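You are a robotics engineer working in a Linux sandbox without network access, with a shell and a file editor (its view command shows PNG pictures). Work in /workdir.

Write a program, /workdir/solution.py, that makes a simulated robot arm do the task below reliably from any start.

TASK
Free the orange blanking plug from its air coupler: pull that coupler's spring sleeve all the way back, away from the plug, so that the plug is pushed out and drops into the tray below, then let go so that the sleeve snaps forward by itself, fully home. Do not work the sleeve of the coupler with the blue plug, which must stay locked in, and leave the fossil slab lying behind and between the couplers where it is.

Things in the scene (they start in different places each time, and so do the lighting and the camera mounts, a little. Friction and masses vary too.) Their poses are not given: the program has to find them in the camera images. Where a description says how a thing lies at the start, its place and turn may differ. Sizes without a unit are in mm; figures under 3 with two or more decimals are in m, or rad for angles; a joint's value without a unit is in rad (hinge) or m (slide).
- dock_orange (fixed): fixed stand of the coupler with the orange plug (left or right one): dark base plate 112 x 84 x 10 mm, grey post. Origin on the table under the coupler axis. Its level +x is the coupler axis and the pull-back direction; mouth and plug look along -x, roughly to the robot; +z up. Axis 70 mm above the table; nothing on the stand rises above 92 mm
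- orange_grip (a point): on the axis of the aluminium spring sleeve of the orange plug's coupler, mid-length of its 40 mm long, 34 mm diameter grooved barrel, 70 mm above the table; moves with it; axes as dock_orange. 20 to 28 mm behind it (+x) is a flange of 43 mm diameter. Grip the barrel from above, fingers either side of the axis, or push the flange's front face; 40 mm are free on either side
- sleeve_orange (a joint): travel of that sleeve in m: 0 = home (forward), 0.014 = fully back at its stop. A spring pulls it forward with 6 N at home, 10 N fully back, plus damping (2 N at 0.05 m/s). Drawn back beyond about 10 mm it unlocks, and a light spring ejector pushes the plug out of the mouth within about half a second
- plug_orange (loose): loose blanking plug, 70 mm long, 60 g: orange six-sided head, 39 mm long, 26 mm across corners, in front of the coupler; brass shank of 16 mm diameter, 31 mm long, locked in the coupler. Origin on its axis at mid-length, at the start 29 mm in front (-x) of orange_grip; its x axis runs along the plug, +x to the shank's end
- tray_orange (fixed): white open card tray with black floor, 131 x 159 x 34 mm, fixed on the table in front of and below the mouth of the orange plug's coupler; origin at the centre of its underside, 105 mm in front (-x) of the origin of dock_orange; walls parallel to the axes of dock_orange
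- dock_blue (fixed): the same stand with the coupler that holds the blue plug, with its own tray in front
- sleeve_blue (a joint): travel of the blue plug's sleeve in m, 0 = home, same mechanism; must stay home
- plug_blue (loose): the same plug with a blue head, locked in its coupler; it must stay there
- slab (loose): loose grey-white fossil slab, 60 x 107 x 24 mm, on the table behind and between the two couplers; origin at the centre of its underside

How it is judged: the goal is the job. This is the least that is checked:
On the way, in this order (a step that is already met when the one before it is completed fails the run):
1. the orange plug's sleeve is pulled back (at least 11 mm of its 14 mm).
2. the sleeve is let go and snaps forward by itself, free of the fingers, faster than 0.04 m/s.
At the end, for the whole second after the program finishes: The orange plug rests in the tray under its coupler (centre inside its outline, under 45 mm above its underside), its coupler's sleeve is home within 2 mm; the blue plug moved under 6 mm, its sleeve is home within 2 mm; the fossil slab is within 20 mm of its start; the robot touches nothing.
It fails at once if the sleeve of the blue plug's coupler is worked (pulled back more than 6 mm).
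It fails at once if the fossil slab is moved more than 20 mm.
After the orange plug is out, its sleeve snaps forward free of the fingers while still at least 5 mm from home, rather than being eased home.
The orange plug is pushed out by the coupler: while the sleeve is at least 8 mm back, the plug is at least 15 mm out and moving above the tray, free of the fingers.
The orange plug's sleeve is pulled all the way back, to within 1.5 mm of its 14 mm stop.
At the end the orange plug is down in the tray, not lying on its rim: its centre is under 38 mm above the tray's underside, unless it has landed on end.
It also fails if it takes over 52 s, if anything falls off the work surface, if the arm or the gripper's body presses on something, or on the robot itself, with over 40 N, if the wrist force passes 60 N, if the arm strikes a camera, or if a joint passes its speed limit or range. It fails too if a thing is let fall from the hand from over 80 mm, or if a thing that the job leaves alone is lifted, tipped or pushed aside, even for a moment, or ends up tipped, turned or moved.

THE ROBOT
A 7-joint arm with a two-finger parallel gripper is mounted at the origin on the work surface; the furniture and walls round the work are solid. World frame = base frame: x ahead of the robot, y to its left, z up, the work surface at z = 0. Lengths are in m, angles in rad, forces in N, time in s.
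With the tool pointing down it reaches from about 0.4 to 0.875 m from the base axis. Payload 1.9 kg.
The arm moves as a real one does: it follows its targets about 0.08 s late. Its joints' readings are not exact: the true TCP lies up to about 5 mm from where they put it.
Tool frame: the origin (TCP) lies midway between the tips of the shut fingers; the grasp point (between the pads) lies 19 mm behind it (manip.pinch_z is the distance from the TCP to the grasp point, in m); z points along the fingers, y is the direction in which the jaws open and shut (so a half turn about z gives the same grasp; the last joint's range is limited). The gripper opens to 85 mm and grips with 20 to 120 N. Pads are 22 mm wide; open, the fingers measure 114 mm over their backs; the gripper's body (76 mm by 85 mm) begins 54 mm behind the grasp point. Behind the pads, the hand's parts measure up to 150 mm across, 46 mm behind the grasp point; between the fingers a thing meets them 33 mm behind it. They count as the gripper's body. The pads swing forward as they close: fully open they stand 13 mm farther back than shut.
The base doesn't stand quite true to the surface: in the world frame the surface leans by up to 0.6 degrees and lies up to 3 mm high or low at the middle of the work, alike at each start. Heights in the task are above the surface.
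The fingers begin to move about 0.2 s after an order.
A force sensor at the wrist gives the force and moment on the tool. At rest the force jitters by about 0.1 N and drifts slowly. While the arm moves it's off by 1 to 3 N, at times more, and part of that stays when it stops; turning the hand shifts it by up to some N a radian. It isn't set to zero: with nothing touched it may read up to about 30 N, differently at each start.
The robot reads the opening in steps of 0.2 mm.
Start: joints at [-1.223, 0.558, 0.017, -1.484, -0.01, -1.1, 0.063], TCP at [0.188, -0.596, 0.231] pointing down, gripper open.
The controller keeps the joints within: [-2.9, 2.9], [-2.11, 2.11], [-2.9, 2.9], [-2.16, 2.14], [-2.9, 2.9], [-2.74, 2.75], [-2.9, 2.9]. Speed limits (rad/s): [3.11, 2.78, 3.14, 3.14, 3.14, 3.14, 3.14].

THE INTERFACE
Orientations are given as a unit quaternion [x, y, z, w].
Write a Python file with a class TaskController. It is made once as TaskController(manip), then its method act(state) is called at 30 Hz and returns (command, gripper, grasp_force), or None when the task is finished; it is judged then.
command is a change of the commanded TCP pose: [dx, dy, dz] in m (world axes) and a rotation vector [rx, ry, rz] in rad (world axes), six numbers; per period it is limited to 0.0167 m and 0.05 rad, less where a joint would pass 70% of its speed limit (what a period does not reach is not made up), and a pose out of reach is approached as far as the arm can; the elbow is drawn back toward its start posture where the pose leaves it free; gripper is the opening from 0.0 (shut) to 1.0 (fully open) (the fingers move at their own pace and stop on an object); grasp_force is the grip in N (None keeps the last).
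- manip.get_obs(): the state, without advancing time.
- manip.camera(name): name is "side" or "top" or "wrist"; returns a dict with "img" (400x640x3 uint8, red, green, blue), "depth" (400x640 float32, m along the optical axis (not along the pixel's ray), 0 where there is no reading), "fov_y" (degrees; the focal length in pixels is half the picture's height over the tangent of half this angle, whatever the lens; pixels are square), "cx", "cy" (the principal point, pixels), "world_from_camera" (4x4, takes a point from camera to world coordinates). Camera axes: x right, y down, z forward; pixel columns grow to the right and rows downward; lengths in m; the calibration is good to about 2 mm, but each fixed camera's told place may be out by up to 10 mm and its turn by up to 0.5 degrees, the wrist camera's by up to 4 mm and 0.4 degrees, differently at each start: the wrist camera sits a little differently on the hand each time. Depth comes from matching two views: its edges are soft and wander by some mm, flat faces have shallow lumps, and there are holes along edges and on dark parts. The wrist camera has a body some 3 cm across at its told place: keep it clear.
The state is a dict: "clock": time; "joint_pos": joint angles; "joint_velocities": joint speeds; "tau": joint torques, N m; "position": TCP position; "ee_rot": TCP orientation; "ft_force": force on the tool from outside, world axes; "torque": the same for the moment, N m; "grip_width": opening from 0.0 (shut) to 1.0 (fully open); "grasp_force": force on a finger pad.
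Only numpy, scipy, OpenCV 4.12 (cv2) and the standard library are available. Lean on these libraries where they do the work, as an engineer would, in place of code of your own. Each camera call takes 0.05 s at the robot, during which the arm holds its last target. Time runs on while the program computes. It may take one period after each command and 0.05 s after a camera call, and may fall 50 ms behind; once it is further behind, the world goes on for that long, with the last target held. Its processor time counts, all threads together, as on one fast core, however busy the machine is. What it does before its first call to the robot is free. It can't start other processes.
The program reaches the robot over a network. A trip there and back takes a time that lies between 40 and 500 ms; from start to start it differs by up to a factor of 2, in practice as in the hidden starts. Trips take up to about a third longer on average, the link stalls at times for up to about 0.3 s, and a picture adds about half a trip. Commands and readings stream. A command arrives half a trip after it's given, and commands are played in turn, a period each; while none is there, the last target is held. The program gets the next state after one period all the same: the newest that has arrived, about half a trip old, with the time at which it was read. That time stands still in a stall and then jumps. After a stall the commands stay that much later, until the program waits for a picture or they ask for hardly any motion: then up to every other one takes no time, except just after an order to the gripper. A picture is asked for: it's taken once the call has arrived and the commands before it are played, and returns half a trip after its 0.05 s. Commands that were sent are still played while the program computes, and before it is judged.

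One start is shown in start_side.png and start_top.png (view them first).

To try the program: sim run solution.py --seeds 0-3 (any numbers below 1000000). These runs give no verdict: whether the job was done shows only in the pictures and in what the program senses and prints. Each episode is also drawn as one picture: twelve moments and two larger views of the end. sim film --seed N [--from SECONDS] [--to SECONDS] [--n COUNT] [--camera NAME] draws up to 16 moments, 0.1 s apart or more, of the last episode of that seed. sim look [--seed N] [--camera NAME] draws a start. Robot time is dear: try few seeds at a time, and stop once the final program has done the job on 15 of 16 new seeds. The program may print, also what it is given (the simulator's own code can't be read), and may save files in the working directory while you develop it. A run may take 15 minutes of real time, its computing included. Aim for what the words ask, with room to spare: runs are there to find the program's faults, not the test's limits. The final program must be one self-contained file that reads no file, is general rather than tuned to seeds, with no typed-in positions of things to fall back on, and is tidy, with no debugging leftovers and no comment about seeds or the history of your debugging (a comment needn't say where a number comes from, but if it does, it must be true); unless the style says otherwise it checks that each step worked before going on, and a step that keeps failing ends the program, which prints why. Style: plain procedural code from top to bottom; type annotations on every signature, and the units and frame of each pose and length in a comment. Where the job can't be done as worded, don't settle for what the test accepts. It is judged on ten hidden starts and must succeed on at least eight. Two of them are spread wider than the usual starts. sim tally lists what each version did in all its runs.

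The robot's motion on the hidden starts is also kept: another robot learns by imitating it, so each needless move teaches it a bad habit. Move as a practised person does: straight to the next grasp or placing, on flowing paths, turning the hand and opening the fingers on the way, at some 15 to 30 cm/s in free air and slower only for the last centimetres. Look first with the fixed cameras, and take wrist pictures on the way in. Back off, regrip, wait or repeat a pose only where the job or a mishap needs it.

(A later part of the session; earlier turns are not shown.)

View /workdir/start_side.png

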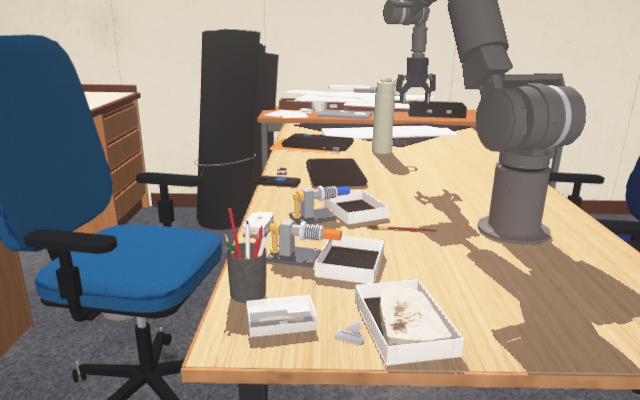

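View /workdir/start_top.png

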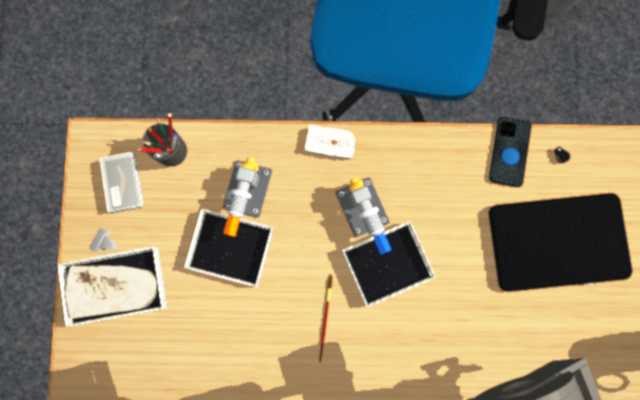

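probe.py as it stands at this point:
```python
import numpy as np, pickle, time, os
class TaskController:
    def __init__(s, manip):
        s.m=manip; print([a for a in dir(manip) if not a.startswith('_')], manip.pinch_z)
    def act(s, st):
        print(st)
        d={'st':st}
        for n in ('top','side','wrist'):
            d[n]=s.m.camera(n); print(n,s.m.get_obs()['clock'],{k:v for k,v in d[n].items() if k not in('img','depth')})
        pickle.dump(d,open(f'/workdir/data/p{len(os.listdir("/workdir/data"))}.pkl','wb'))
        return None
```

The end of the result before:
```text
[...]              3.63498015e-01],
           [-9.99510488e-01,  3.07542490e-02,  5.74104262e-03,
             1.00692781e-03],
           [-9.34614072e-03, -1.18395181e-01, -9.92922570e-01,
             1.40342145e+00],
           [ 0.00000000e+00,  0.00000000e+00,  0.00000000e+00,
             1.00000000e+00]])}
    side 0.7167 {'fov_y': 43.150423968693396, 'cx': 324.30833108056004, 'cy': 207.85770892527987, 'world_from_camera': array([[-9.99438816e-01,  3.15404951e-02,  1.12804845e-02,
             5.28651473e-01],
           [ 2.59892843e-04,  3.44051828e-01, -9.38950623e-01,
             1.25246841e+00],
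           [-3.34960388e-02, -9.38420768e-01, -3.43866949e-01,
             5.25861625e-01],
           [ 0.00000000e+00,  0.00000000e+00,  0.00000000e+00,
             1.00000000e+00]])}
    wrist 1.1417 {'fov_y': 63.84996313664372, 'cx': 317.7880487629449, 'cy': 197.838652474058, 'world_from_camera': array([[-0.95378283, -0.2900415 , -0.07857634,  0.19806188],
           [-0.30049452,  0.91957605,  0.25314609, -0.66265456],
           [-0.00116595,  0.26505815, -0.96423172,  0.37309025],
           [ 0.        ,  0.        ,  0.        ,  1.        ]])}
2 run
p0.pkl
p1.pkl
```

```bash
cd /workdir; cat > u.py <<'E'
import numpy as np,cv2,pickle
def cloud(c):
    h,w=c['depth'].shape; f=h/2/np.tan(np.radians(c['fov_y'])/2)
    v,u=np.mgrid[:h,:w]; z=c['depth']
    P=np.stack([(u-c['cx'])/f*z,(v-c['cy'])/f*z,z],-1)
    T=c['world_from_camera']; return P@T[:3,:3].T+T[:3,3]
def hv(c,lo=-.02,hi=.12):
    P=cloud(c); g=np.clip((P[...,2]-lo)/(hi-lo)*255,0,255).astype(np.uint8)
    im=cv2.applyColorMap(g,cv2.COLORMAP_TURBO); im[c['depth']==0]=0; return im
E
python3 -c "
from u import *
d=pickle.load(open('data/p0.pkl','rb'))
cv2.imwrite('m.png',np.vstack([np.hstack([d[n]['img'][...,::-1],hv(d[n],hi=.12 if n=='top' else .35)]) for n in ('top','side','wrist')]))
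for p in (0,1):
  d=pickle.load(open(f'data/p{p}.pkl','rb'))
  for n in ('side','wrist'):
    P=cloud(d[n])[d[n]['depth']>0]
    m=(P[:,2]>.12)&(P[:,0]>.25)&(P[:,0]<.8)&(P[:,1]>-.9)&(P[:,1]<-.2)&(P[:,2]<.4)
    print(n,m.sum(), np.percentile(P[m],[1,50,99,100],axis=0) if m.any() else 0)
"
```

View /workdir/m.png

```text
side 500 [[ 0.25117277 -0.86094136  0.12226747]
 [ 0.27922472 -0.82622473  0.19264292]
 [ 0.305309   -0.59921404  0.28798859]
 [ 0.30717888 -0.595162    0.3063037 ]]
wrist 2152 [[ 0.25005824 -0.58649326  0.18954647]
 [ 0.25368369 -0.5840304   0.29935866]
 [ 0.30301771 -0.46686164  0.31119332]
 [ 0.38221916 -0.34403452  0.31276696]]
side 520 [[ 0.25074948 -0.88404349  0.12079157]
 [ 0.27341043 -0.81706562  0.20804787]
 [ 0.29266506 -0.79965249  0.29488058]
 [ 0.2942441  -0.79673318  0.29676327]]
wrist 3661 [[ 0.25006425 -0.58734462  0.20383633]
 [ 0.25282408 -0.58316123  0.30090628]
 [ 0.29402788 -0.50753642  0.31159827]
 [ 0.39970471 -0.35819331  0.3128821 ]]
```

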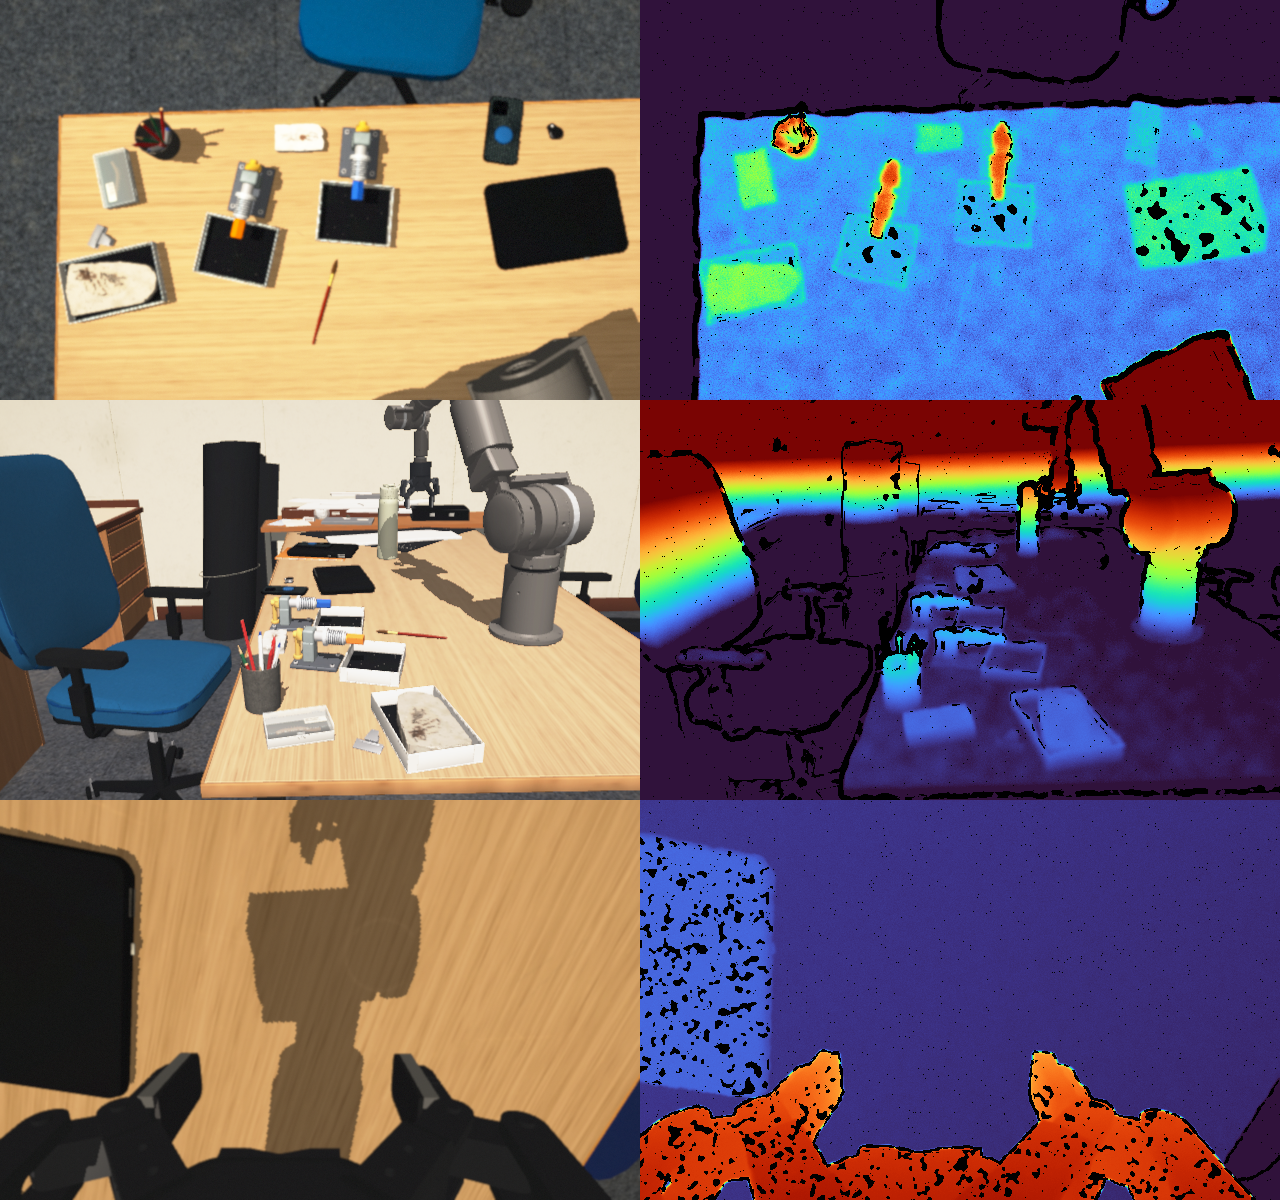

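```bash
cd /workdir; python3 -c "
from u import *
for p in (0,1):
  d=pickle.load(open(f'data/p{p}.pkl','rb'))
  c=d['top'];P=cloud(c);h=cv2.cvtColor(c['img'],cv2.COLOR_RGB2HSV)
  m=((P[...,2]>.05)&(P[...,2]<.12)&(c['depth']>0)).astype(np.uint8)
  n,l,s,_=cv2.connectedComponentsWithStats(m)
  for i in range(1,n):
    if s[i,4]>60:
      Q=P[l==i];mu=Q.mean(0);w,V=np.linalg.eigh(np.cov(Q[:,:2].T));print(s[i],mu.round(3),np.sqrt(w).round(4),np.degrees(np.arctan(V[1,1]/V[0,1])))
for i in range(1,7):
  im=cv2.imread(f'pics/look_{i}.png');h=cv2.cvtColor(im,cv2.COLOR_BGR2HSV)
  m=((h[...,0]<25)&(h[...,1]>190)&(h[...,2]>120)).astype(np.uint8)
  n,l,s,_=cv2.connectedComponentsWithStats(m)
  print(i,[(s[j].tolist(),np.median(h[l==j],0)) for j in range(1,n) if s[j,4]>15])
d=pickle.load(open('data/p0.pkl','rb'))
c=d['top']
a=np.hstack([c['img'][110:300,180:410,::-1],hv(c)[110:300,180:410]])
cv2.imwrite('m.png',cv2.resize(a,None,fx=3.5,fy=3.5,interpolation=cv2.INTER_CUBIC))
"
```

View /workdir/m.png

```text
[134 117  43  42 915] [0.668 0.36  0.078] [0.0207 0.0235] 51.36818276458333
[ 349  123   23   77 1082] [ 0.607 -0.073  0.083] [0.0094 0.043 ] -6.125936457299316
[ 230  160   30   77 1175] [0.536 0.168 0.081] [0.0098 0.0438] -14.523767807105246
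[125 107  42  45 988] [0.655 0.37  0.072] [0.0219 0.0251] 38.03382869553356
[ 222  111   24   81 1120] [0.613 0.186 0.076] [0.0095 0.0447] 0.24654779165113572
[ 410  191   31   74 1006] [ 0.445 -0.201  0.072] [0.0086 0.0408] 15.331468135580243
1 [([228, 111, 13, 9, 83], array([ 20., 200., 238.])), ([134, 117, 17, 16, 42], array([  1., 214., 133.])), ([126, 136, 22, 3, 59], array([  1., 213., 144.])), ([407, 188, 16, 11, 117], array([ 19., 200., 231.])), ([427, 247, 18, 21, 263], array([ 16., 255., 252.])), ([295, 289, 2, 50, 88], array([  6., 205., 162.]))]
2 [([362, 123, 6, 8, 25], array([ 22., 195., 243.])), ([250, 162, 10, 8, 47], array([ 21., 197., 237.])), ([230, 219, 16, 20, 240], array([ 16., 255., 252.])), ([316, 287, 14, 46, 76], array([  6., 208., 169.]))]
3 [([147, 123, 16, 15, 32], array([  0. , 203.5, 136. ])), ([426, 178, 15, 20, 244], array([ 17., 255., 255.])), ([320, 299, 26, 35, 51], array([  5., 202., 171.]))]
4 [([142, 144, 9, 9, 20], array([  1., 211., 128.])), ([268, 177, 9, 5, 19], array([ 22., 200., 235.])), ([394, 186, 6, 8, 18], array([ 22. , 201. , 235.5])), ([246, 231, 16, 21, 249], array([ 19., 255., 250.])), ([288, 302, 22, 43, 64], array([  6. , 208.5, 188. ]))]
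5 [([145, 129, 15, 15, 40], array([  1. , 217.5, 133. ])), ([136, 146, 15, 3, 26], array([  1. , 218.5, 125. ])), ([416, 158, 7, 8, 23], array([ 21., 205., 224.])), ([412, 216, 14, 20, 230], array([ 18., 255., 249.])), ([302, 293, 15, 44, 70], array([  6. , 208.5, 189. ]))]
6 [([242, 202, 13, 20, 218], array([ 19., 255., 234.]))]
```

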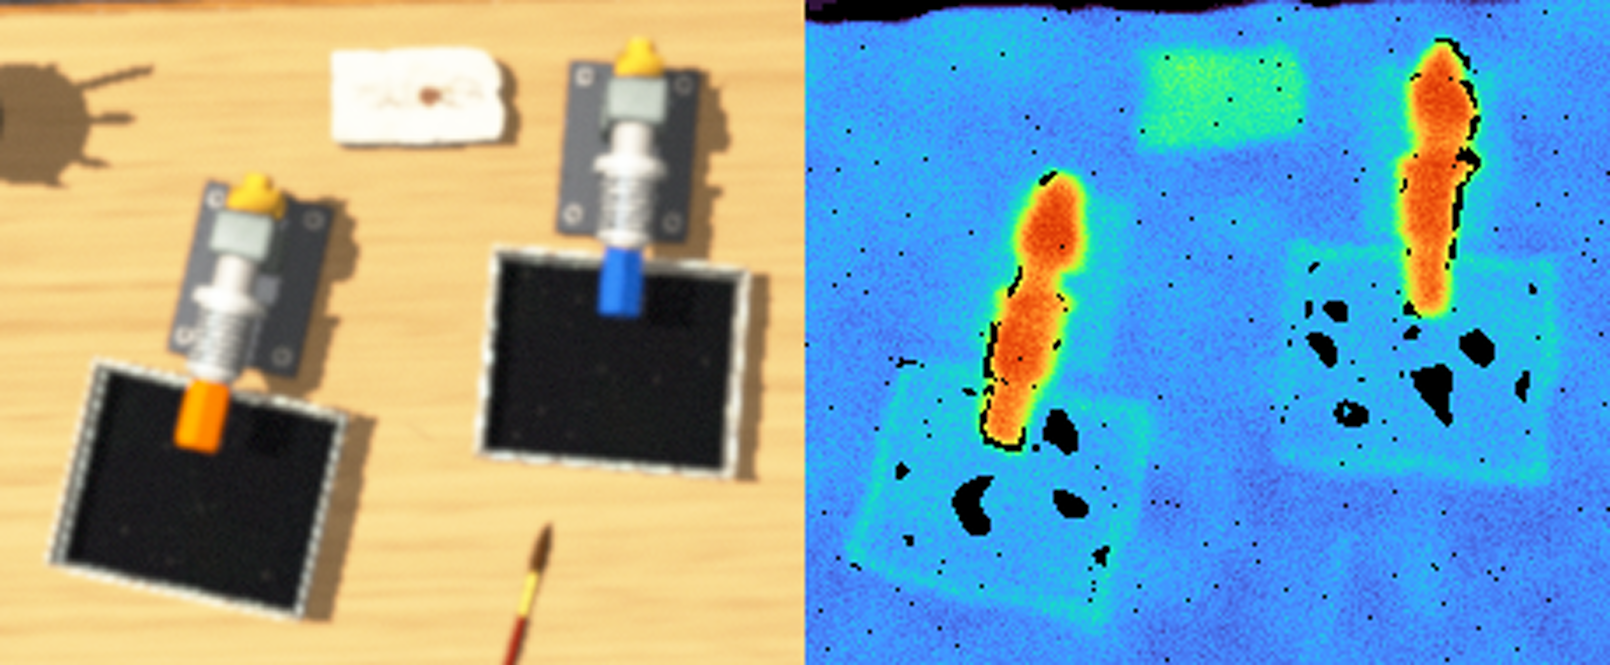

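```bash
cd /workdir; cat > probe.py <<'E'
import numpy as np, pickle, cv2, os
from scipy.spatial.transform import Rotation as R
def cloud(c):
    h,w=c['depth'].shape; f=h/2/np.tan(np.radians(c['fov_y'])/2)
    v,u=np.mgrid[:h,:w]; z=c['depth']
    P=np.stack([(u-c['cx'])/f*z,(v-c['cy'])/f*z,z],-1)
    T=c['world_from_camera']; return P@T[:3,:3].T+T[:3,3]
class TaskController:
    def __init__(s, manip):
        s.m=manip; s.g=None
    def act(s, st):
        s.st=st
        if s.g is None: s.g=s.run()
        return next(s.g,None)
    def move(s,p,r,T,g):
        n=int(T*30);dp=p-s.p;dr=(r*s.r.inv()).as_rotvec()
        t=np.linspace(0,1,n+1);w=np.diff(t**3*(10-15*t+6*t*t))
        for k in w: yield np.r_[dp*k,dr*k],g,None
        s.p,s.r=p,r
    def run(s):
        s.p=s.st['position'].copy();s.r=R.from_quat(s.st['ee_rot'])
        c=s.m.camera('top');d={'top':c}
        P=cloud(c);h=cv2.cvtColor(c['img'],cv2.COLOR_RGB2HSV)
        hi=(P[...,2]>.05)&(P[...,2]<.12)&(c['depth']>0)
        m=hi&(h[...,0]>8)&(h[...,0]<25)&(h[...,1]>230)
        n,l,st,_=cv2.connectedComponentsWithStats(m.astype(np.uint8));pl=l==1+st[1:,4].argmax()
        n,l,st,_=cv2.connectedComponentsWithStats(hi.astype(np.uint8));Q=P[l==np.bincount(l[pl]).argmax()]
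        a=np.linalg.eigh(np.cov(Q[:,:2].T))[1][:,1];a*=np.sign(a[0]);a=np.r_[a,0]
        g=P[pl].mean(0)+a*.0445;g[2]=.07
        print(g,a);d['g']=g;d['a']=a
        r=R.from_matrix(np.c_[a,np.cross([0,0,-1],a),[0,0,-1]])
        yield from s.move(g+[0,0,.07]-a*.02,r,4,.75)
        for i in range(8): yield np.zeros(6),.75,None
        d['w1']=s.m.camera('wrist');yield np.zeros(6),.75,None
        d['s1']=s.st;print(s.st['position']-s.p,s.st['joint_pos'],s.st['grip_width'])
        yield from s.move(g+[0,0,.04]-a*.008,r,1,.75)
        for i in range(8): yield np.zeros(6),.75,None
        d['w2']=s.m.camera('wrist');yield np.zeros(6),.75,None
        d['s2']=s.st
        pickle.dump(d,open(f'/workdir/data/h{int(g[0]*1000)}.pkl','wb'))
E
sim run probe.py --seeds 1-3; ls data;  python3 -c "
from u import *
import glob
D=[pickle.load(open(f,'rb')) for f in sorted(glob.glob('data/h*'))]
cv2.imwrite('m.png',np.vstack([np.hstack([d['w1']['img'][...,::-1],d['w2']['img'][...,::-1],hv(d['w2'],.0,.1)]) for d in D]))"
```

View /workdir/m.png

```text
seed 1: ran (8.44 s)
  peaks (forces smoothed over 0.04 s; joint_speed as a share of its limit): {'wrist_N': 0.43, 'joint_speed': 0.11}
  printed:
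    [ 0.42718352 -0.20706487  0.07      ] [0.96441235 0.26440277 0.        ]
    [-5.91708705e-05 -4.26093431e-04  7.61714755e-04] [-0.48351913  0.39697614  0.09727904 -2.05947617 -0.05817025 -0.68596649
     -0.61627266] 0.7497072599531616
seed 2: ran (8.34 s)
  peaks (forces smoothed over 0.04 s; joint_speed as a share of its limit): {'wrist_N': 0.78, 'joint_speed': 0.43}
  printed:
    [0.51558141 0.17382157 0.07      ] [ 0.96804369 -0.2507816   0.        ]
    [ 9.87182287e-05 -4.39944989e-04  9.58001417e-04] [ 0.37394914  0.50063877  0.05009594 -1.8705024  -0.03714337 -0.7700438
      0.69750921] 0.7497072599531616
seed 3: ran (8.11 s)
  peaks (forces smoothed over 0.04 s; joint_speed as a share of its limit): {'wrist_N': 0.62, 'joint_speed': 0.12}
  printed:
    [ 0.58471017 -0.22395652  0.07      ] [0.99757031 0.06966692 0.        ]
    [-2.24737317e-05 -5.13381893e-04  9.19712417e-04] [-0.43016695  0.60135114  0.15805871 -1.66984519 -0.1159981  -0.87796639
     -0.29518848] 0.7497072599531616
seed 1 drawn, picture: /workdir/pics/film_5_1.png
seed 2 drawn, picture: /workdir/pics/film_5_2.png
seed 3 drawn, picture: /workdir/pics/film_5_3.png
3 run
h427.pkl
h515.pkl
h584.pkl
p0.pkl
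p1.pkl
```

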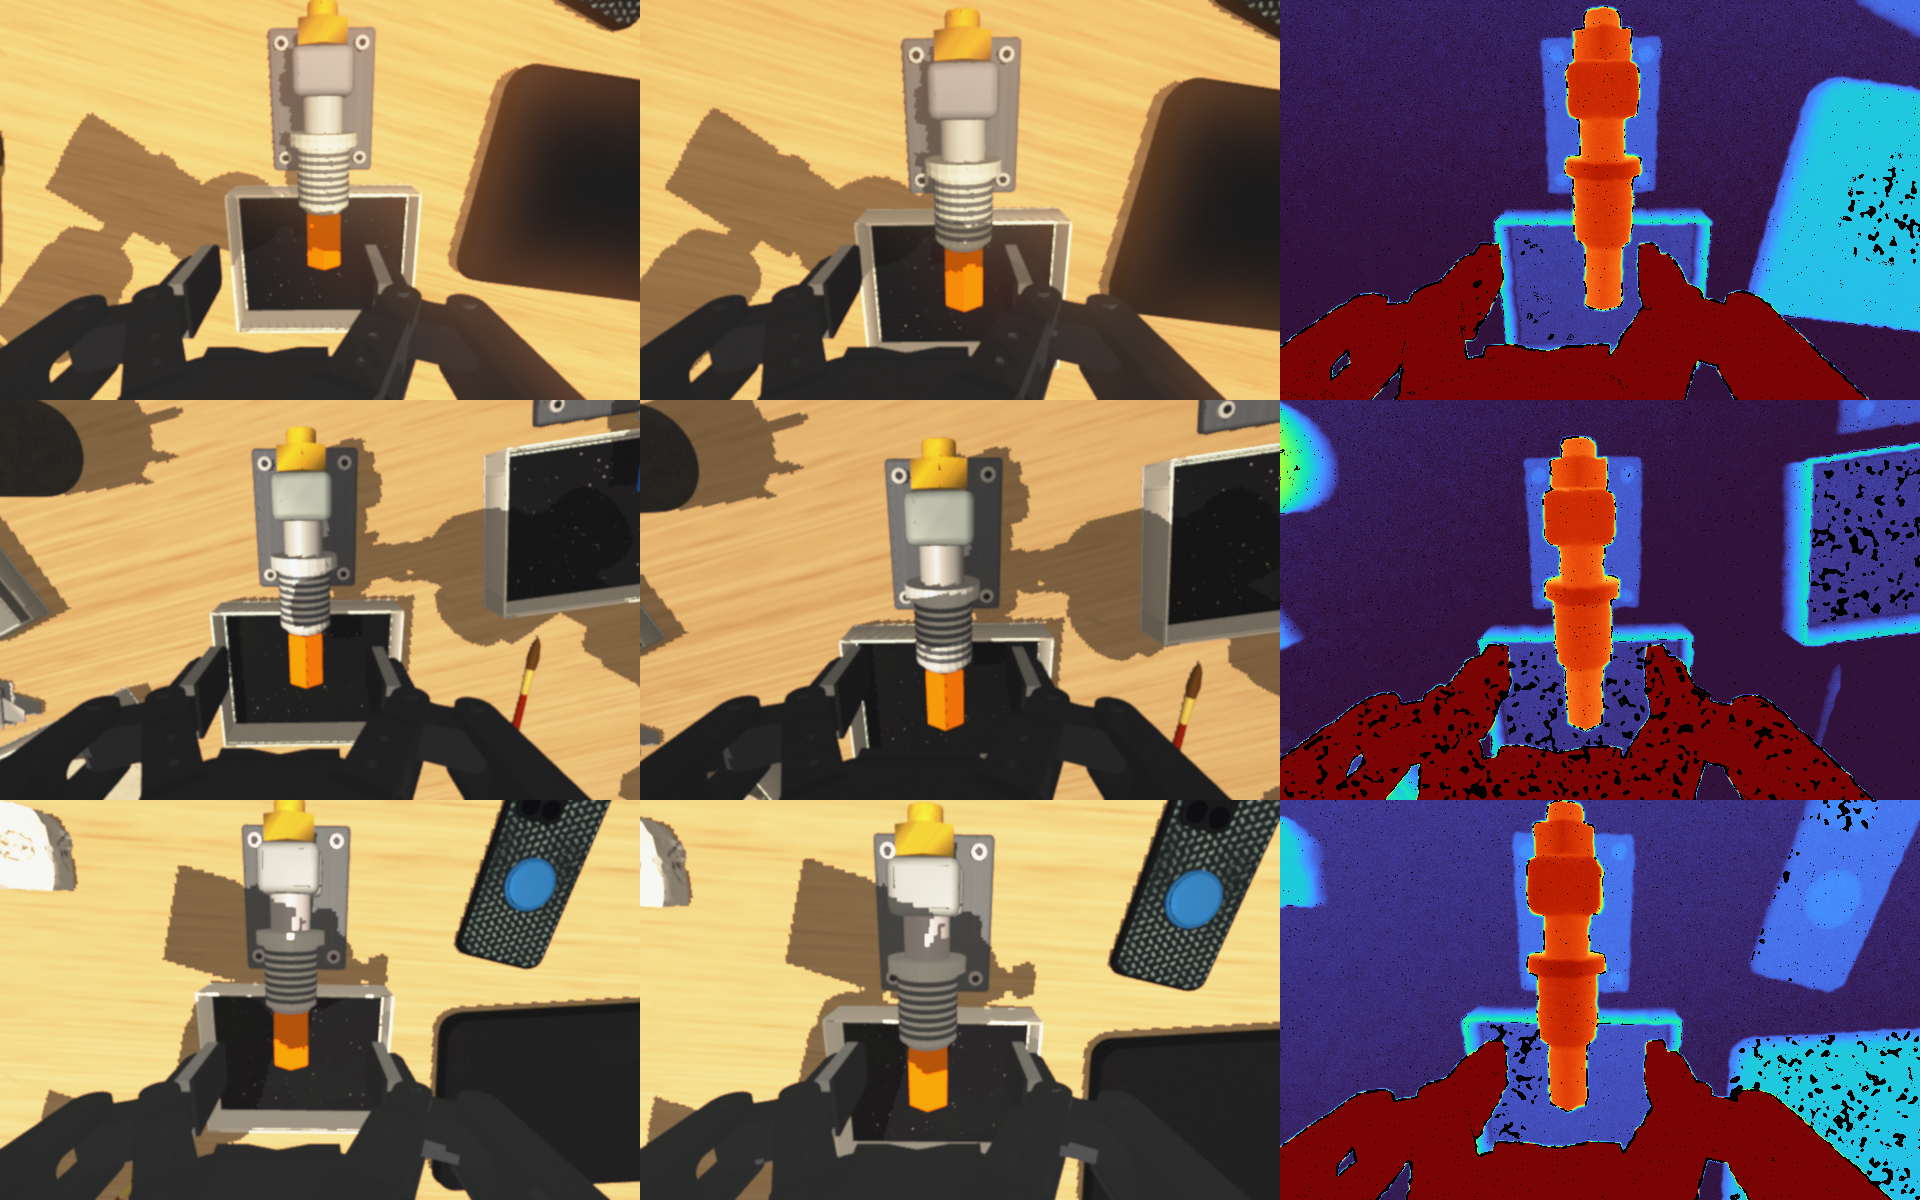

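```bash
cd /workdir; cat > an.py <<'E'
from u import *
import glob
from scipy.spatial.transform import Rotation as R
D=[pickle.load(open(f,'rb')) for f in sorted(glob.glob('data/h*'))]
rows=[]
def scat(x,y,xr,yr,s=4):
    im=np.full((int((yr[1]-yr[0])*s),int((xr[1]-xr[0])*s),3),255,np.uint8)
    for k in range(-300,300,10):
        cv2.line(im,(int((k-xr[0])*s),0),(int((k-xr[0])*s),999),(200,200,200) if k else (0,0,255))
        cv2.line(im,(0,int((yr[1]-k)*s)),(1999,int((yr[1]-k)*s)),(200,200,200) if k else (0,0,255))
    u=((x-xr[0])*s).astype(int);v=((yr[1]-y)*s).astype(int);m=(u>=0)&(v>=0)&(u<im.shape[1])&(v<im.shape[0]);im[v[m],u[m]]=0
    return cv2.copyMakeBorder(im,2,2,2,2,cv2.BORDER_CONSTANT)
for d in D:
  for w,s in (('w1','s1'),('w2','s2')):
    c=d[w];P=cloud(c)[c['depth']>0];st=d[s];Rt=R.from_quat(st['ee_rot']).as_matrix()
    T=(P-st['position'])@Rt*1000
    print((np.linalg.inv(np.r_[np.c_[Rt,st['position']],[[0,0,0,1]]])@c['world_from_camera']).round(4)[:3].tolist())
    F=T[(T[:,2]<10)&(T[:,2]>-50)]
    a=d['a'];C=(P-d['g'])@np.c_[a,np.cross([0,0,1],a),[0,0,1]]*1000
    C=C[(C[:,2]>-15)&(C[:,2]<30)&(abs(C[:,1])<45)]
    F2=F[F[:,2]>-30]
    rows.append(np.hstack([scat(C[:,0],C[:,2],(-80,120),(-30,40)),scat(F[:,1],-F[:,2],(-55,55),(-10,60)),scat(F2[:,1],F2[:,0],(-55,55),(-35,35))]))
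cv2.imwrite('m.png',np.vstack(rows))
E
python3 an.py
```

View /workdir/m.png

```text
[[0.0007, -0.9641, -0.2655, 0.0664], [1.0, 0.0011, -0.0013, 0.0097], [0.0016, -0.2655, 0.9641, -0.1416]]
[[0.0005, -0.9644, -0.2644, 0.0668], [1.0, 0.0007, -0.0008, 0.01], [0.0009, -0.2644, 0.9644, -0.1421]]
[[0.0013, -0.9644, -0.2643, 0.0669], [1.0, 0.0015, -0.0004, 0.0099], [0.0008, -0.2643, 0.9644, -0.142]]
[[0.0004, -0.9645, -0.2642, 0.0668], [1.0, 0.0008, -0.0015, 0.01], [0.0017, -0.2642, 0.9645, -0.1424]]
[[0.0008, -0.9643, -0.2646, 0.0668], [1.0, 0.001, -0.0007, 0.01], [0.0009, -0.2646, 0.9643, -0.142]]
[[0.0003, -0.9645, -0.2641, 0.0668], [1.0, 0.0005, -0.0007, 0.0101], [0.0008, -0.2641, 0.9645, -0.1425]]
```

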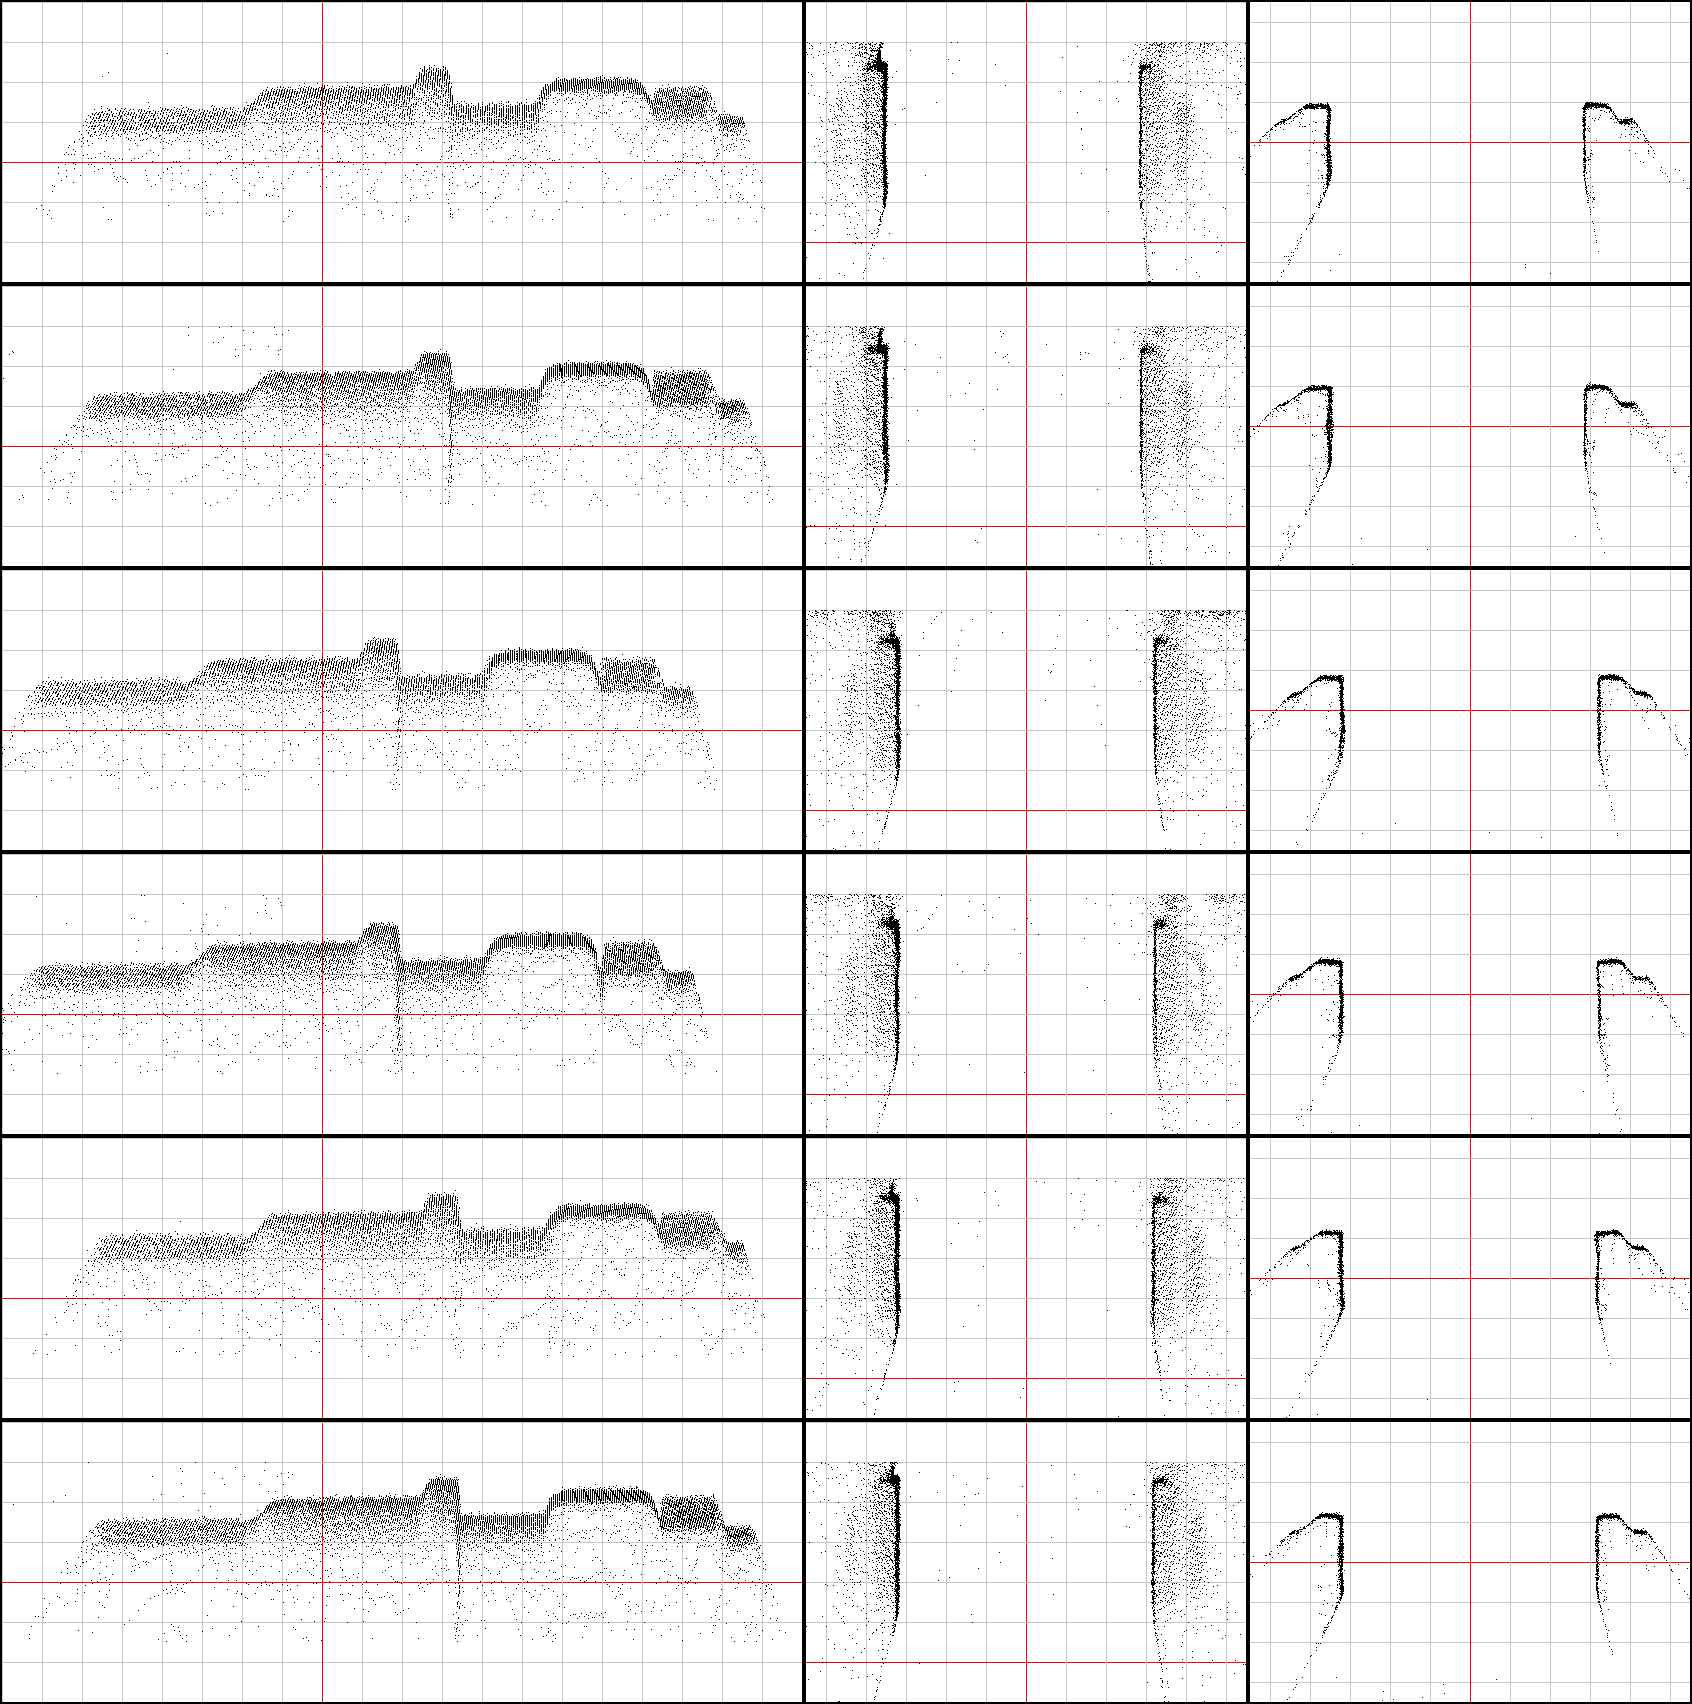

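```bash
cd /workdir; cat > solution.py <<'E'
"""Free the orange plug: grip its coupler's sleeve, pull it to its stop, let it snap home.

Lengths are in m, angles in rad, forces in N, times in s.  Frames:
  world    the robot's base frame, z up
  tool     origin at the TCP, z along the fingers, y along the jaws' travel
  coupler  origin on the axis at mid-length of the barrel (sleeve home), x the pull-back
           direction, z up
A pose is a 4x4 matrix that takes points from the named frame to the world frame.
"""
from collections.abc import Generator
from dataclasses import dataclass
from typing import Any

import cv2
import numpy as np
from scipy.optimize import least_squares
from scipy.spatial.transform import Rotation

Command = tuple[np.ndarray, float, float]  # pose change (m, rad; world), opening (0..1), grip (N)
Steps = Generator[Command, None, Any]
Picture = dict[str, Any]

PERIOD = 1 / 30  # s

# The coupler: m, coupler frame.
AXIS_HEIGHT = 0.070  # m above the table
BARREL_RADIUS = 0.017
NECK_RADIUS = 0.013
HEAD_RADIUS = 0.012  # the plug's six-sided head, taken as round
HEAD_X = -0.0445  # middle of the plug's head
FLANGE_X = 0.024  # middle of the flange
STROKE = 0.014

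# The hand: m, tool frame.
FULL_OPENING = 0.085
READY_OPENING = 0.064
PAD_HALF_WIDTH = 0.011

# The plan.
GRIP_X = -0.007  # m, coupler frame: far enough forward for the snapping flange to miss the pads
LOOK_HEIGHT = 0.060  # m, TCP above the axis for the wrist pictures
GRIP_FORCE = 30.0  # N
TRAVEL_SPEED = 0.27  # m/s


class StepFailed(Exception):
    """A step of the job did not work; the message says why."""


@dataclass
class Robot:
    """The robot's interface, its newest state and what it was last told."""
    manip: Any
    state: dict[str, Any]
    position: np.ndarray  # commanded TCP, m, world
    rotation: Rotation  # commanded tool orientation, world
    opening: float = FULL_OPENING  # commanded, m


# ---------------------------------------------------------------- seeing

def make_pose(rotation: Rotation, origin: np.ndarray) -> np.ndarray:
    """Pose with the given orientation and origin (m, world)."""
    pose = np.eye(4)
    pose[:3, :3], pose[:3, 3] = rotation.as_matrix(), origin
    return pose


def to_local(pose: np.ndarray, points: np.ndarray) -> np.ndarray:
    """Points (m, world) in the frame of the pose."""
    return (points - pose[:3, 3]) @ pose[:3, :3]


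def to_world(pose: np.ndarray, points: Any) -> np.ndarray:
    """Points (m, frame of the pose) in the world frame."""
    return np.asarray(points) @ pose[:3, :3].T + pose[:3, 3]


def point_cloud(picture: Picture) -> np.ndarray:
    """One point per pixel (m, world); NaN where there is no depth."""
    depth = np.where(picture["depth"] > 0, picture["depth"], np.float32("nan"))
    focal = depth.shape[0] / 2 / np.tan(np.radians(picture["fov_y"]) / 2)
    matrix = np.array([[focal, 0, picture["cx"]], [0, focal, picture["cy"]], [0, 0, 1]])
    rows, columns = np.indices(depth.shape, dtype=np.float32)
    pose = picture["world_from_camera"].copy()
    pose[:3, :3] = pose[:3, :3] @ np.linalg.inv(matrix)
    return cv2.transform(cv2.merge([columns * depth, rows * depth, depth]), pose[:3])


def orange_pixels(picture: Picture) -> np.ndarray:
    """Mask of the plug's orange, which is more saturated than the wood and the brass."""
    hsv = cv2.cvtColor(picture["img"], cv2.COLOR_RGB2HSV)
    return cv2.inRange(hsv, (7, 215, 70), (23, 255, 255)) > 0


def largest_blob(mask: np.ndarray) -> np.ndarray:
    """Mask of the largest connected part of a mask."""
    count, labels, stats, _ = cv2.connectedComponentsWithStats(mask.astype(np.uint8))
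    return labels == 1 + np.argmax(stats[1:, cv2.CC_STAT_AREA]) if count > 1 else mask


def find_coupler(picture: Picture) -> np.ndarray:
    """Rough pose of the coupler that holds the orange plug, from the top camera."""
    points = point_cloud(picture)
    raised = np.abs(points[..., 2] - AXIS_HEIGHT - 0.012) < 0.035
    head = largest_blob(raised & orange_pixels(picture))
    if head.sum() < 40:
        raise StepFailed("no orange plug in the top picture")
    head_centre = points[head].mean(axis=0)
    joined = cv2.morphologyEx(raised.astype(np.uint8), cv2.MORPH_CLOSE, np.ones((3, 3), np.uint8))
    _, labels = cv2.connectedComponents(joined)
    ridge = points[raised & (labels == np.bincount(labels[head]).argmax())][:, :2] - head_centre[:2]
    ridge = ridge[np.linalg.norm(ridge, axis=1) < 0.125]
    if np.linalg.norm(ridge.mean(axis=0)) < 0.025:
        raise StepFailed("no coupler behind the orange plug in the top picture")
    axis = np.linalg.eigh(np.cov(ridge.T))[1][:, 1]
    axis *= np.sign(axis @ ridge.mean(axis=0))
    origin = np.append(head_centre[:2] - HEAD_X * axis, AXIS_HEIGHT)
    return make_pose(Rotation.from_euler("z", np.arctan2(axis[1], axis[0])), origin)


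def camera_offset(points: np.ndarray, state: dict[str, Any]) -> np.ndarray:
    """How far the wrist camera misplaces things (m, world), judged by where it sees the pads."""
    tool = make_pose(Rotation.from_quat(state["ee_rot"]), state["position"])
    near = points[points[..., 2] < tool[2, 3] + 0.036]
    x, y, z = to_local(tool, near[near[:, 2] > tool[2, 3] + 0.014]).T
    faces, edges = [], []
    for side in (-1, 1):
        pad = (np.abs(side * y - state["grip_width"] * FULL_OPENING / 2) < 0.011) & (np.abs(x) < 0.018)
        if pad.sum() < 60:
            raise StepFailed("the finger pads are not visible in the wrist picture")
        edges.append(np.percentile(x[pad], 90))
        faces.append(side * np.percentile(side * y[pad], 15))
    return tool[:3, :3] @ [np.mean(edges) - PAD_HALF_WIDTH, np.mean(faces), 0.0]


def flange_x(local: np.ndarray, expected: float) -> float:
    """Middle of the flange along the axis, near the expected place (m, coupler frame)."""
    x, y, z = local.T
    rim = (np.abs(x - expected) < 0.011) & (np.abs(y) < 0.010) & (np.abs(np.hypot(y, z) - 0.022) < 0.0025)
    if rim.sum() < 40:
        raise StepFailed("the sleeve's flange is not where it should be")
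    return float(np.median(x[rim]))


def refine_coupler(points: np.ndarray, orange: np.ndarray, rough: np.ndarray) -> np.ndarray:
    """Pose of the coupler, fitted to the wrist camera's points (m, world) and its orange mask."""
    raised = np.abs(points[..., 2] - AXIS_HEIGHT - 0.012) < 0.022
    head = largest_blob(raised & orange)
    if head.sum() < 200:
        raise StepFailed("no orange plug in the wrist picture")
    pose = rough.copy()
    local = to_local(pose, points[head])
    pose[:3, 3] = to_world(pose, [np.percentile(local[:, 0], 97) + 0.026, np.median(local[:, 1]),
                                  np.median(local[:, 2]) - 0.010])
    cloud = points[raised]
    for _ in range(2):
        local = to_local(pose, cloud)
        x = local[:, 0]
        radius = np.select([np.abs(x - HEAD_X) < 0.014, np.abs(x) < 0.014, np.abs(x - 0.040) < 0.006],
                           [HEAD_RADIUS, BARREL_RADIUS, NECK_RADIUS])
        chosen = np.flatnonzero((radius > 0) & (np.abs(local[:, 1]) < radius) & (local[:, 2] > 0.3 * radius))[::3]
        if len(chosen) < 200:
            raise StepFailed("too little of the coupler in the wrist picture")
        fit = least_squares(radial_error, np.zeros(3), args=(local[chosen], radius[chosen]),
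                            loss="soft_l1", f_scale=0.0005, x_scale=[1, 1, 30], max_nfev=15)
        pose = pose @ make_pose(Rotation.from_euler("z", fit.x[2]), np.array([0, fit.x[0], fit.x[1]]))
        pose[:3, 3] += pose[:3, 0] * (flange_x(to_local(pose, cloud), FLANGE_X) - FLANGE_X)
    if np.median(np.abs(fit.fun)) > 0.0015:
        raise StepFailed("the wrist picture does not match the coupler's shape")
    return pose


def radial_error(shift: np.ndarray, local: np.ndarray, radius: np.ndarray) -> np.ndarray:
    """Distance of points (m, coupler frame) from their radii, for an axis shifted by y, z (m) and yaw."""
    return np.hypot(local[:, 1] - shift[0] - shift[2] * local[:, 0], local[:, 2] - shift[1]) - radius


# ---------------------------------------------------------------- moving

def step_to(robot: Robot, position: np.ndarray, rotation: Rotation) -> Command:
    """The command that takes the TCP target to a position (m, world) and orientation (world)."""
    change = np.concatenate([position - robot.position, (rotation * robot.rotation.inv()).as_rotvec()])
    robot.position, robot.rotation = position, rotation
    return change, robot.opening / FULL_OPENING, GRIP_FORCE


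def hold(robot: Robot, seconds: float) -> Steps:
    """Keep the target where it is."""
    for _ in range(round(seconds / PERIOD)):
        yield step_to(robot, robot.position, robot.rotation)


def ease(share: Any) -> Any:
    """Smooth rise from 0 to 1 as the share goes from 0 to 1."""
    share = np.clip(share, 0, 1)
    return share * share * (3 - 2 * share)


def follow(robot: Robot, path: np.ndarray, rotation: Rotation, speed: float, ramp: float) -> Steps:
    """Run along a path (m, world) at a speed (m/s) with smooth ramps (s), turning on the way."""
    along = np.append(0, np.cumsum(np.linalg.norm(np.diff(path, axis=0), axis=1)))
    duration = max(along[-1] / speed, ramp) + ramp
    times = np.arange(PERIOD / 2, duration, PERIOD)
    progress = np.cumsum(ease(times / ramp) * ease((duration - times) / ramp))
    progress /= progress[-1]
    first = robot.rotation
    turn = (rotation * first.inv()).as_rotvec()
    for share in progress:
        position = np.array([np.interp(share * along[-1], along, column) for column in path.T])
        yield step_to(robot, position, Rotation.from_rotvec(turn * min(share / 0.7, 1) if False else turn * share) * first)


def hand_rotation(coupler: np.ndarray) -> Rotation:
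    """Tool orientation (world): pointing down, jaws across the coupler's axis."""
    return Rotation.from_matrix(coupler[:3, :3] @ np.diag([1.0, -1.0, -1.0]))


def swing_path(start: np.ndarray, end: np.ndarray) -> np.ndarray:
    """Arc round the robot's base between two points (m, world), coming down late."""
    share = np.linspace(0, 1, 100)
    radius = np.interp(share, [0, 1], [np.hypot(*start[:2]), np.hypot(*end[:2])])
    bearing = np.interp(share, [0, 1], [np.arctan2(start[1], start[0]), np.arctan2(end[1], end[0])])
    height = start[2] + (end[2] - start[2]) * share ** 3
    return np.column_stack([radius * np.cos(bearing), radius * np.sin(bearing), height])


def descent_path(start: np.ndarray, end: np.ndarray) -> np.ndarray:
    """Path between two points (m, world) that is lined up above the end by half way down."""
    share = np.linspace(0, 1, 50)
    level = 1 - (1 - np.minimum(2 * share, 1)) ** 2
    return start + (end - start) * np.column_stack([level, level, share])


# ---------------------------------------------------------------- the job

def job(robot: Robot) -> Steps:
    rough = find_coupler(robot.manip.camera("top"))
    robot.opening = READY_OPENING
    yield from follow(robot, swing_path(robot.position, to_world(rough, [GRIP_X, 0, LOOK_HEIGHT])),
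                      hand_rotation(rough), TRAVEL_SPEED, 0.5)
    picture = robot.manip.camera("wrist")
    points = point_cloud(picture)
    offset = camera_offset(points, robot.manip.get_obs())
    coupler = refine_coupler(points - offset, orange_pixels(picture), rough)
    print(offset, to_local(rough, coupler[:3, 3]), coupler[:3, 0], rough[:3, 0])
    robot.manip.note("coupler", coupler)
    yield from follow(robot, descent_path(robot.position, to_world(coupler, [GRIP_X, 0, -robot.manip.pinch_z])),
                      hand_rotation(coupler), 0.15, 0.4)
    robot.opening = 0.0
    yield from hold(robot, 1.5)
    yield from follow(robot, np.array([robot.position, robot.position + coupler[:3, 0] * 0.017]), robot.rotation, 0.008, 0.2)
    yield from hold(robot, 0.7)
    robot.manip.camera("wrist")
    robot.opening = READY_OPENING
    yield from hold(robot, 1.0)
    yield from follow(robot, np.array([robot.position, robot.position + [0, 0, 0.08]]), robot.rotation, 0.15, 0.4)
    robot.manip.camera("wrist")


class TaskController:
    """Plays the job, one command per period."""

    def __init__(self, manip: Any) -> None:
        state = manip.get_obs()
        self.robot = Robot(manip, state, np.array(state["position"]), Rotation.from_quat(state["ee_rot"]))
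        self.steps = job(self.robot)

    def act(self, state: dict[str, Any]) -> Command | None:
        self.robot.state = state
        try:
            return next(self.steps, None)
        except StepFailed as failure:
            print(f"Stopped: {failure}")
            return None
E
cat > wrap.txt <<'E'

import pickle as _pk, time as _t
class _M:
    def __init__(s,m): s.m=m; s.pinch_z=m.pinch_z; s.d={'pics':[],'log':[]}
    def get_obs(s): return s.m.get_obs()
    def note(s,k,v): s.d[k]=v
    def camera(s,n):
        c=s.m.camera(n); s.d['pics'].append((n,c,s.m.get_obs(),len(s.d['log']))); return c
_TC=TaskController
class TaskController(_TC):
    def __init__(s,m): s.w=_M(m); super().__init__(s.w)
    def act(s,st):
        t=_t.process_time()
        r=super().act(st)
        s.w.d['log'].append((st,s.robot.position.copy(),s.robot.opening,_t.process_time()-t))
        if r is None:
            s.w.d['coupler']=s.w.d.get('coupler',_last.get('c'))
            f='/workdir/data/r%d.pkl'%(abs(s.w.d['pics'][0][1]['world_from_camera'][0,3])*1e6)
            _pk.dump(s.w.d,open(f,'wb'));print(f)
        return r
_last={}
_rc=refine_coupler
def refine_coupler(*a):
    _last['c']=_rc(*a); return _last['c']
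E
cat > off.py <<'E'
from solution import *
import pickle,glob,time
for f in sorted(glob.glob('data/h*')):
    d=pickle.load(open(f,'rb'));t=time.time();r=find_coupler(d['top']);print('t',time.time()-t)
    for w,s in (('w1','s1'),('w2','s2')):
        t=time.time();P=point_cloud(d[w]);o=camera_offset(P,d[s]);c=refine_coupler(P-o,orange_pixels(d[w]),r)
        print((o@c[:3,:3]*1e3).round(2),(to_local(r,c[:3,3])*1e3).round(2),np.degrees(np.arcsin([c[1,0],r[1,0]])).round(2),round(time.time()-t,3))
E
python3 off.py; python3 -c "import matplotlib"
```

```text
t 0.013187170028686523
[-1.75  3.32 -0.  ] [  5.68 -16.91   0.55] [16.05 15.6 ] 0.022
[-1.28  3.06 -0.01] [  5.63 -16.81   0.32] [16.06 15.6 ] 0.016
t 0.005717277526855469
[-2.82 -0.12 -0.01] [-6.36 -0.47 -0.4 ] [-13.87 -14.88] 0.018
[-2.8  -0.05 -0.01] [-6.36 -0.59 -0.33] [-13.77 -14.88] 0.016
t 0.0036427974700927734
[0.38 0.1  0.  ] [5.52 7.15 2.88] [3.27 4.87] 0.021
[0.54 0.11 0.  ] [5.64 6.91 2.83] [3.25 4.87] 0.018
Traceback (most recent call last):
  File "<string>", line 1, in <module>
    import matplotlib
ModuleNotFoundError: No module named 'matplotlib'
```

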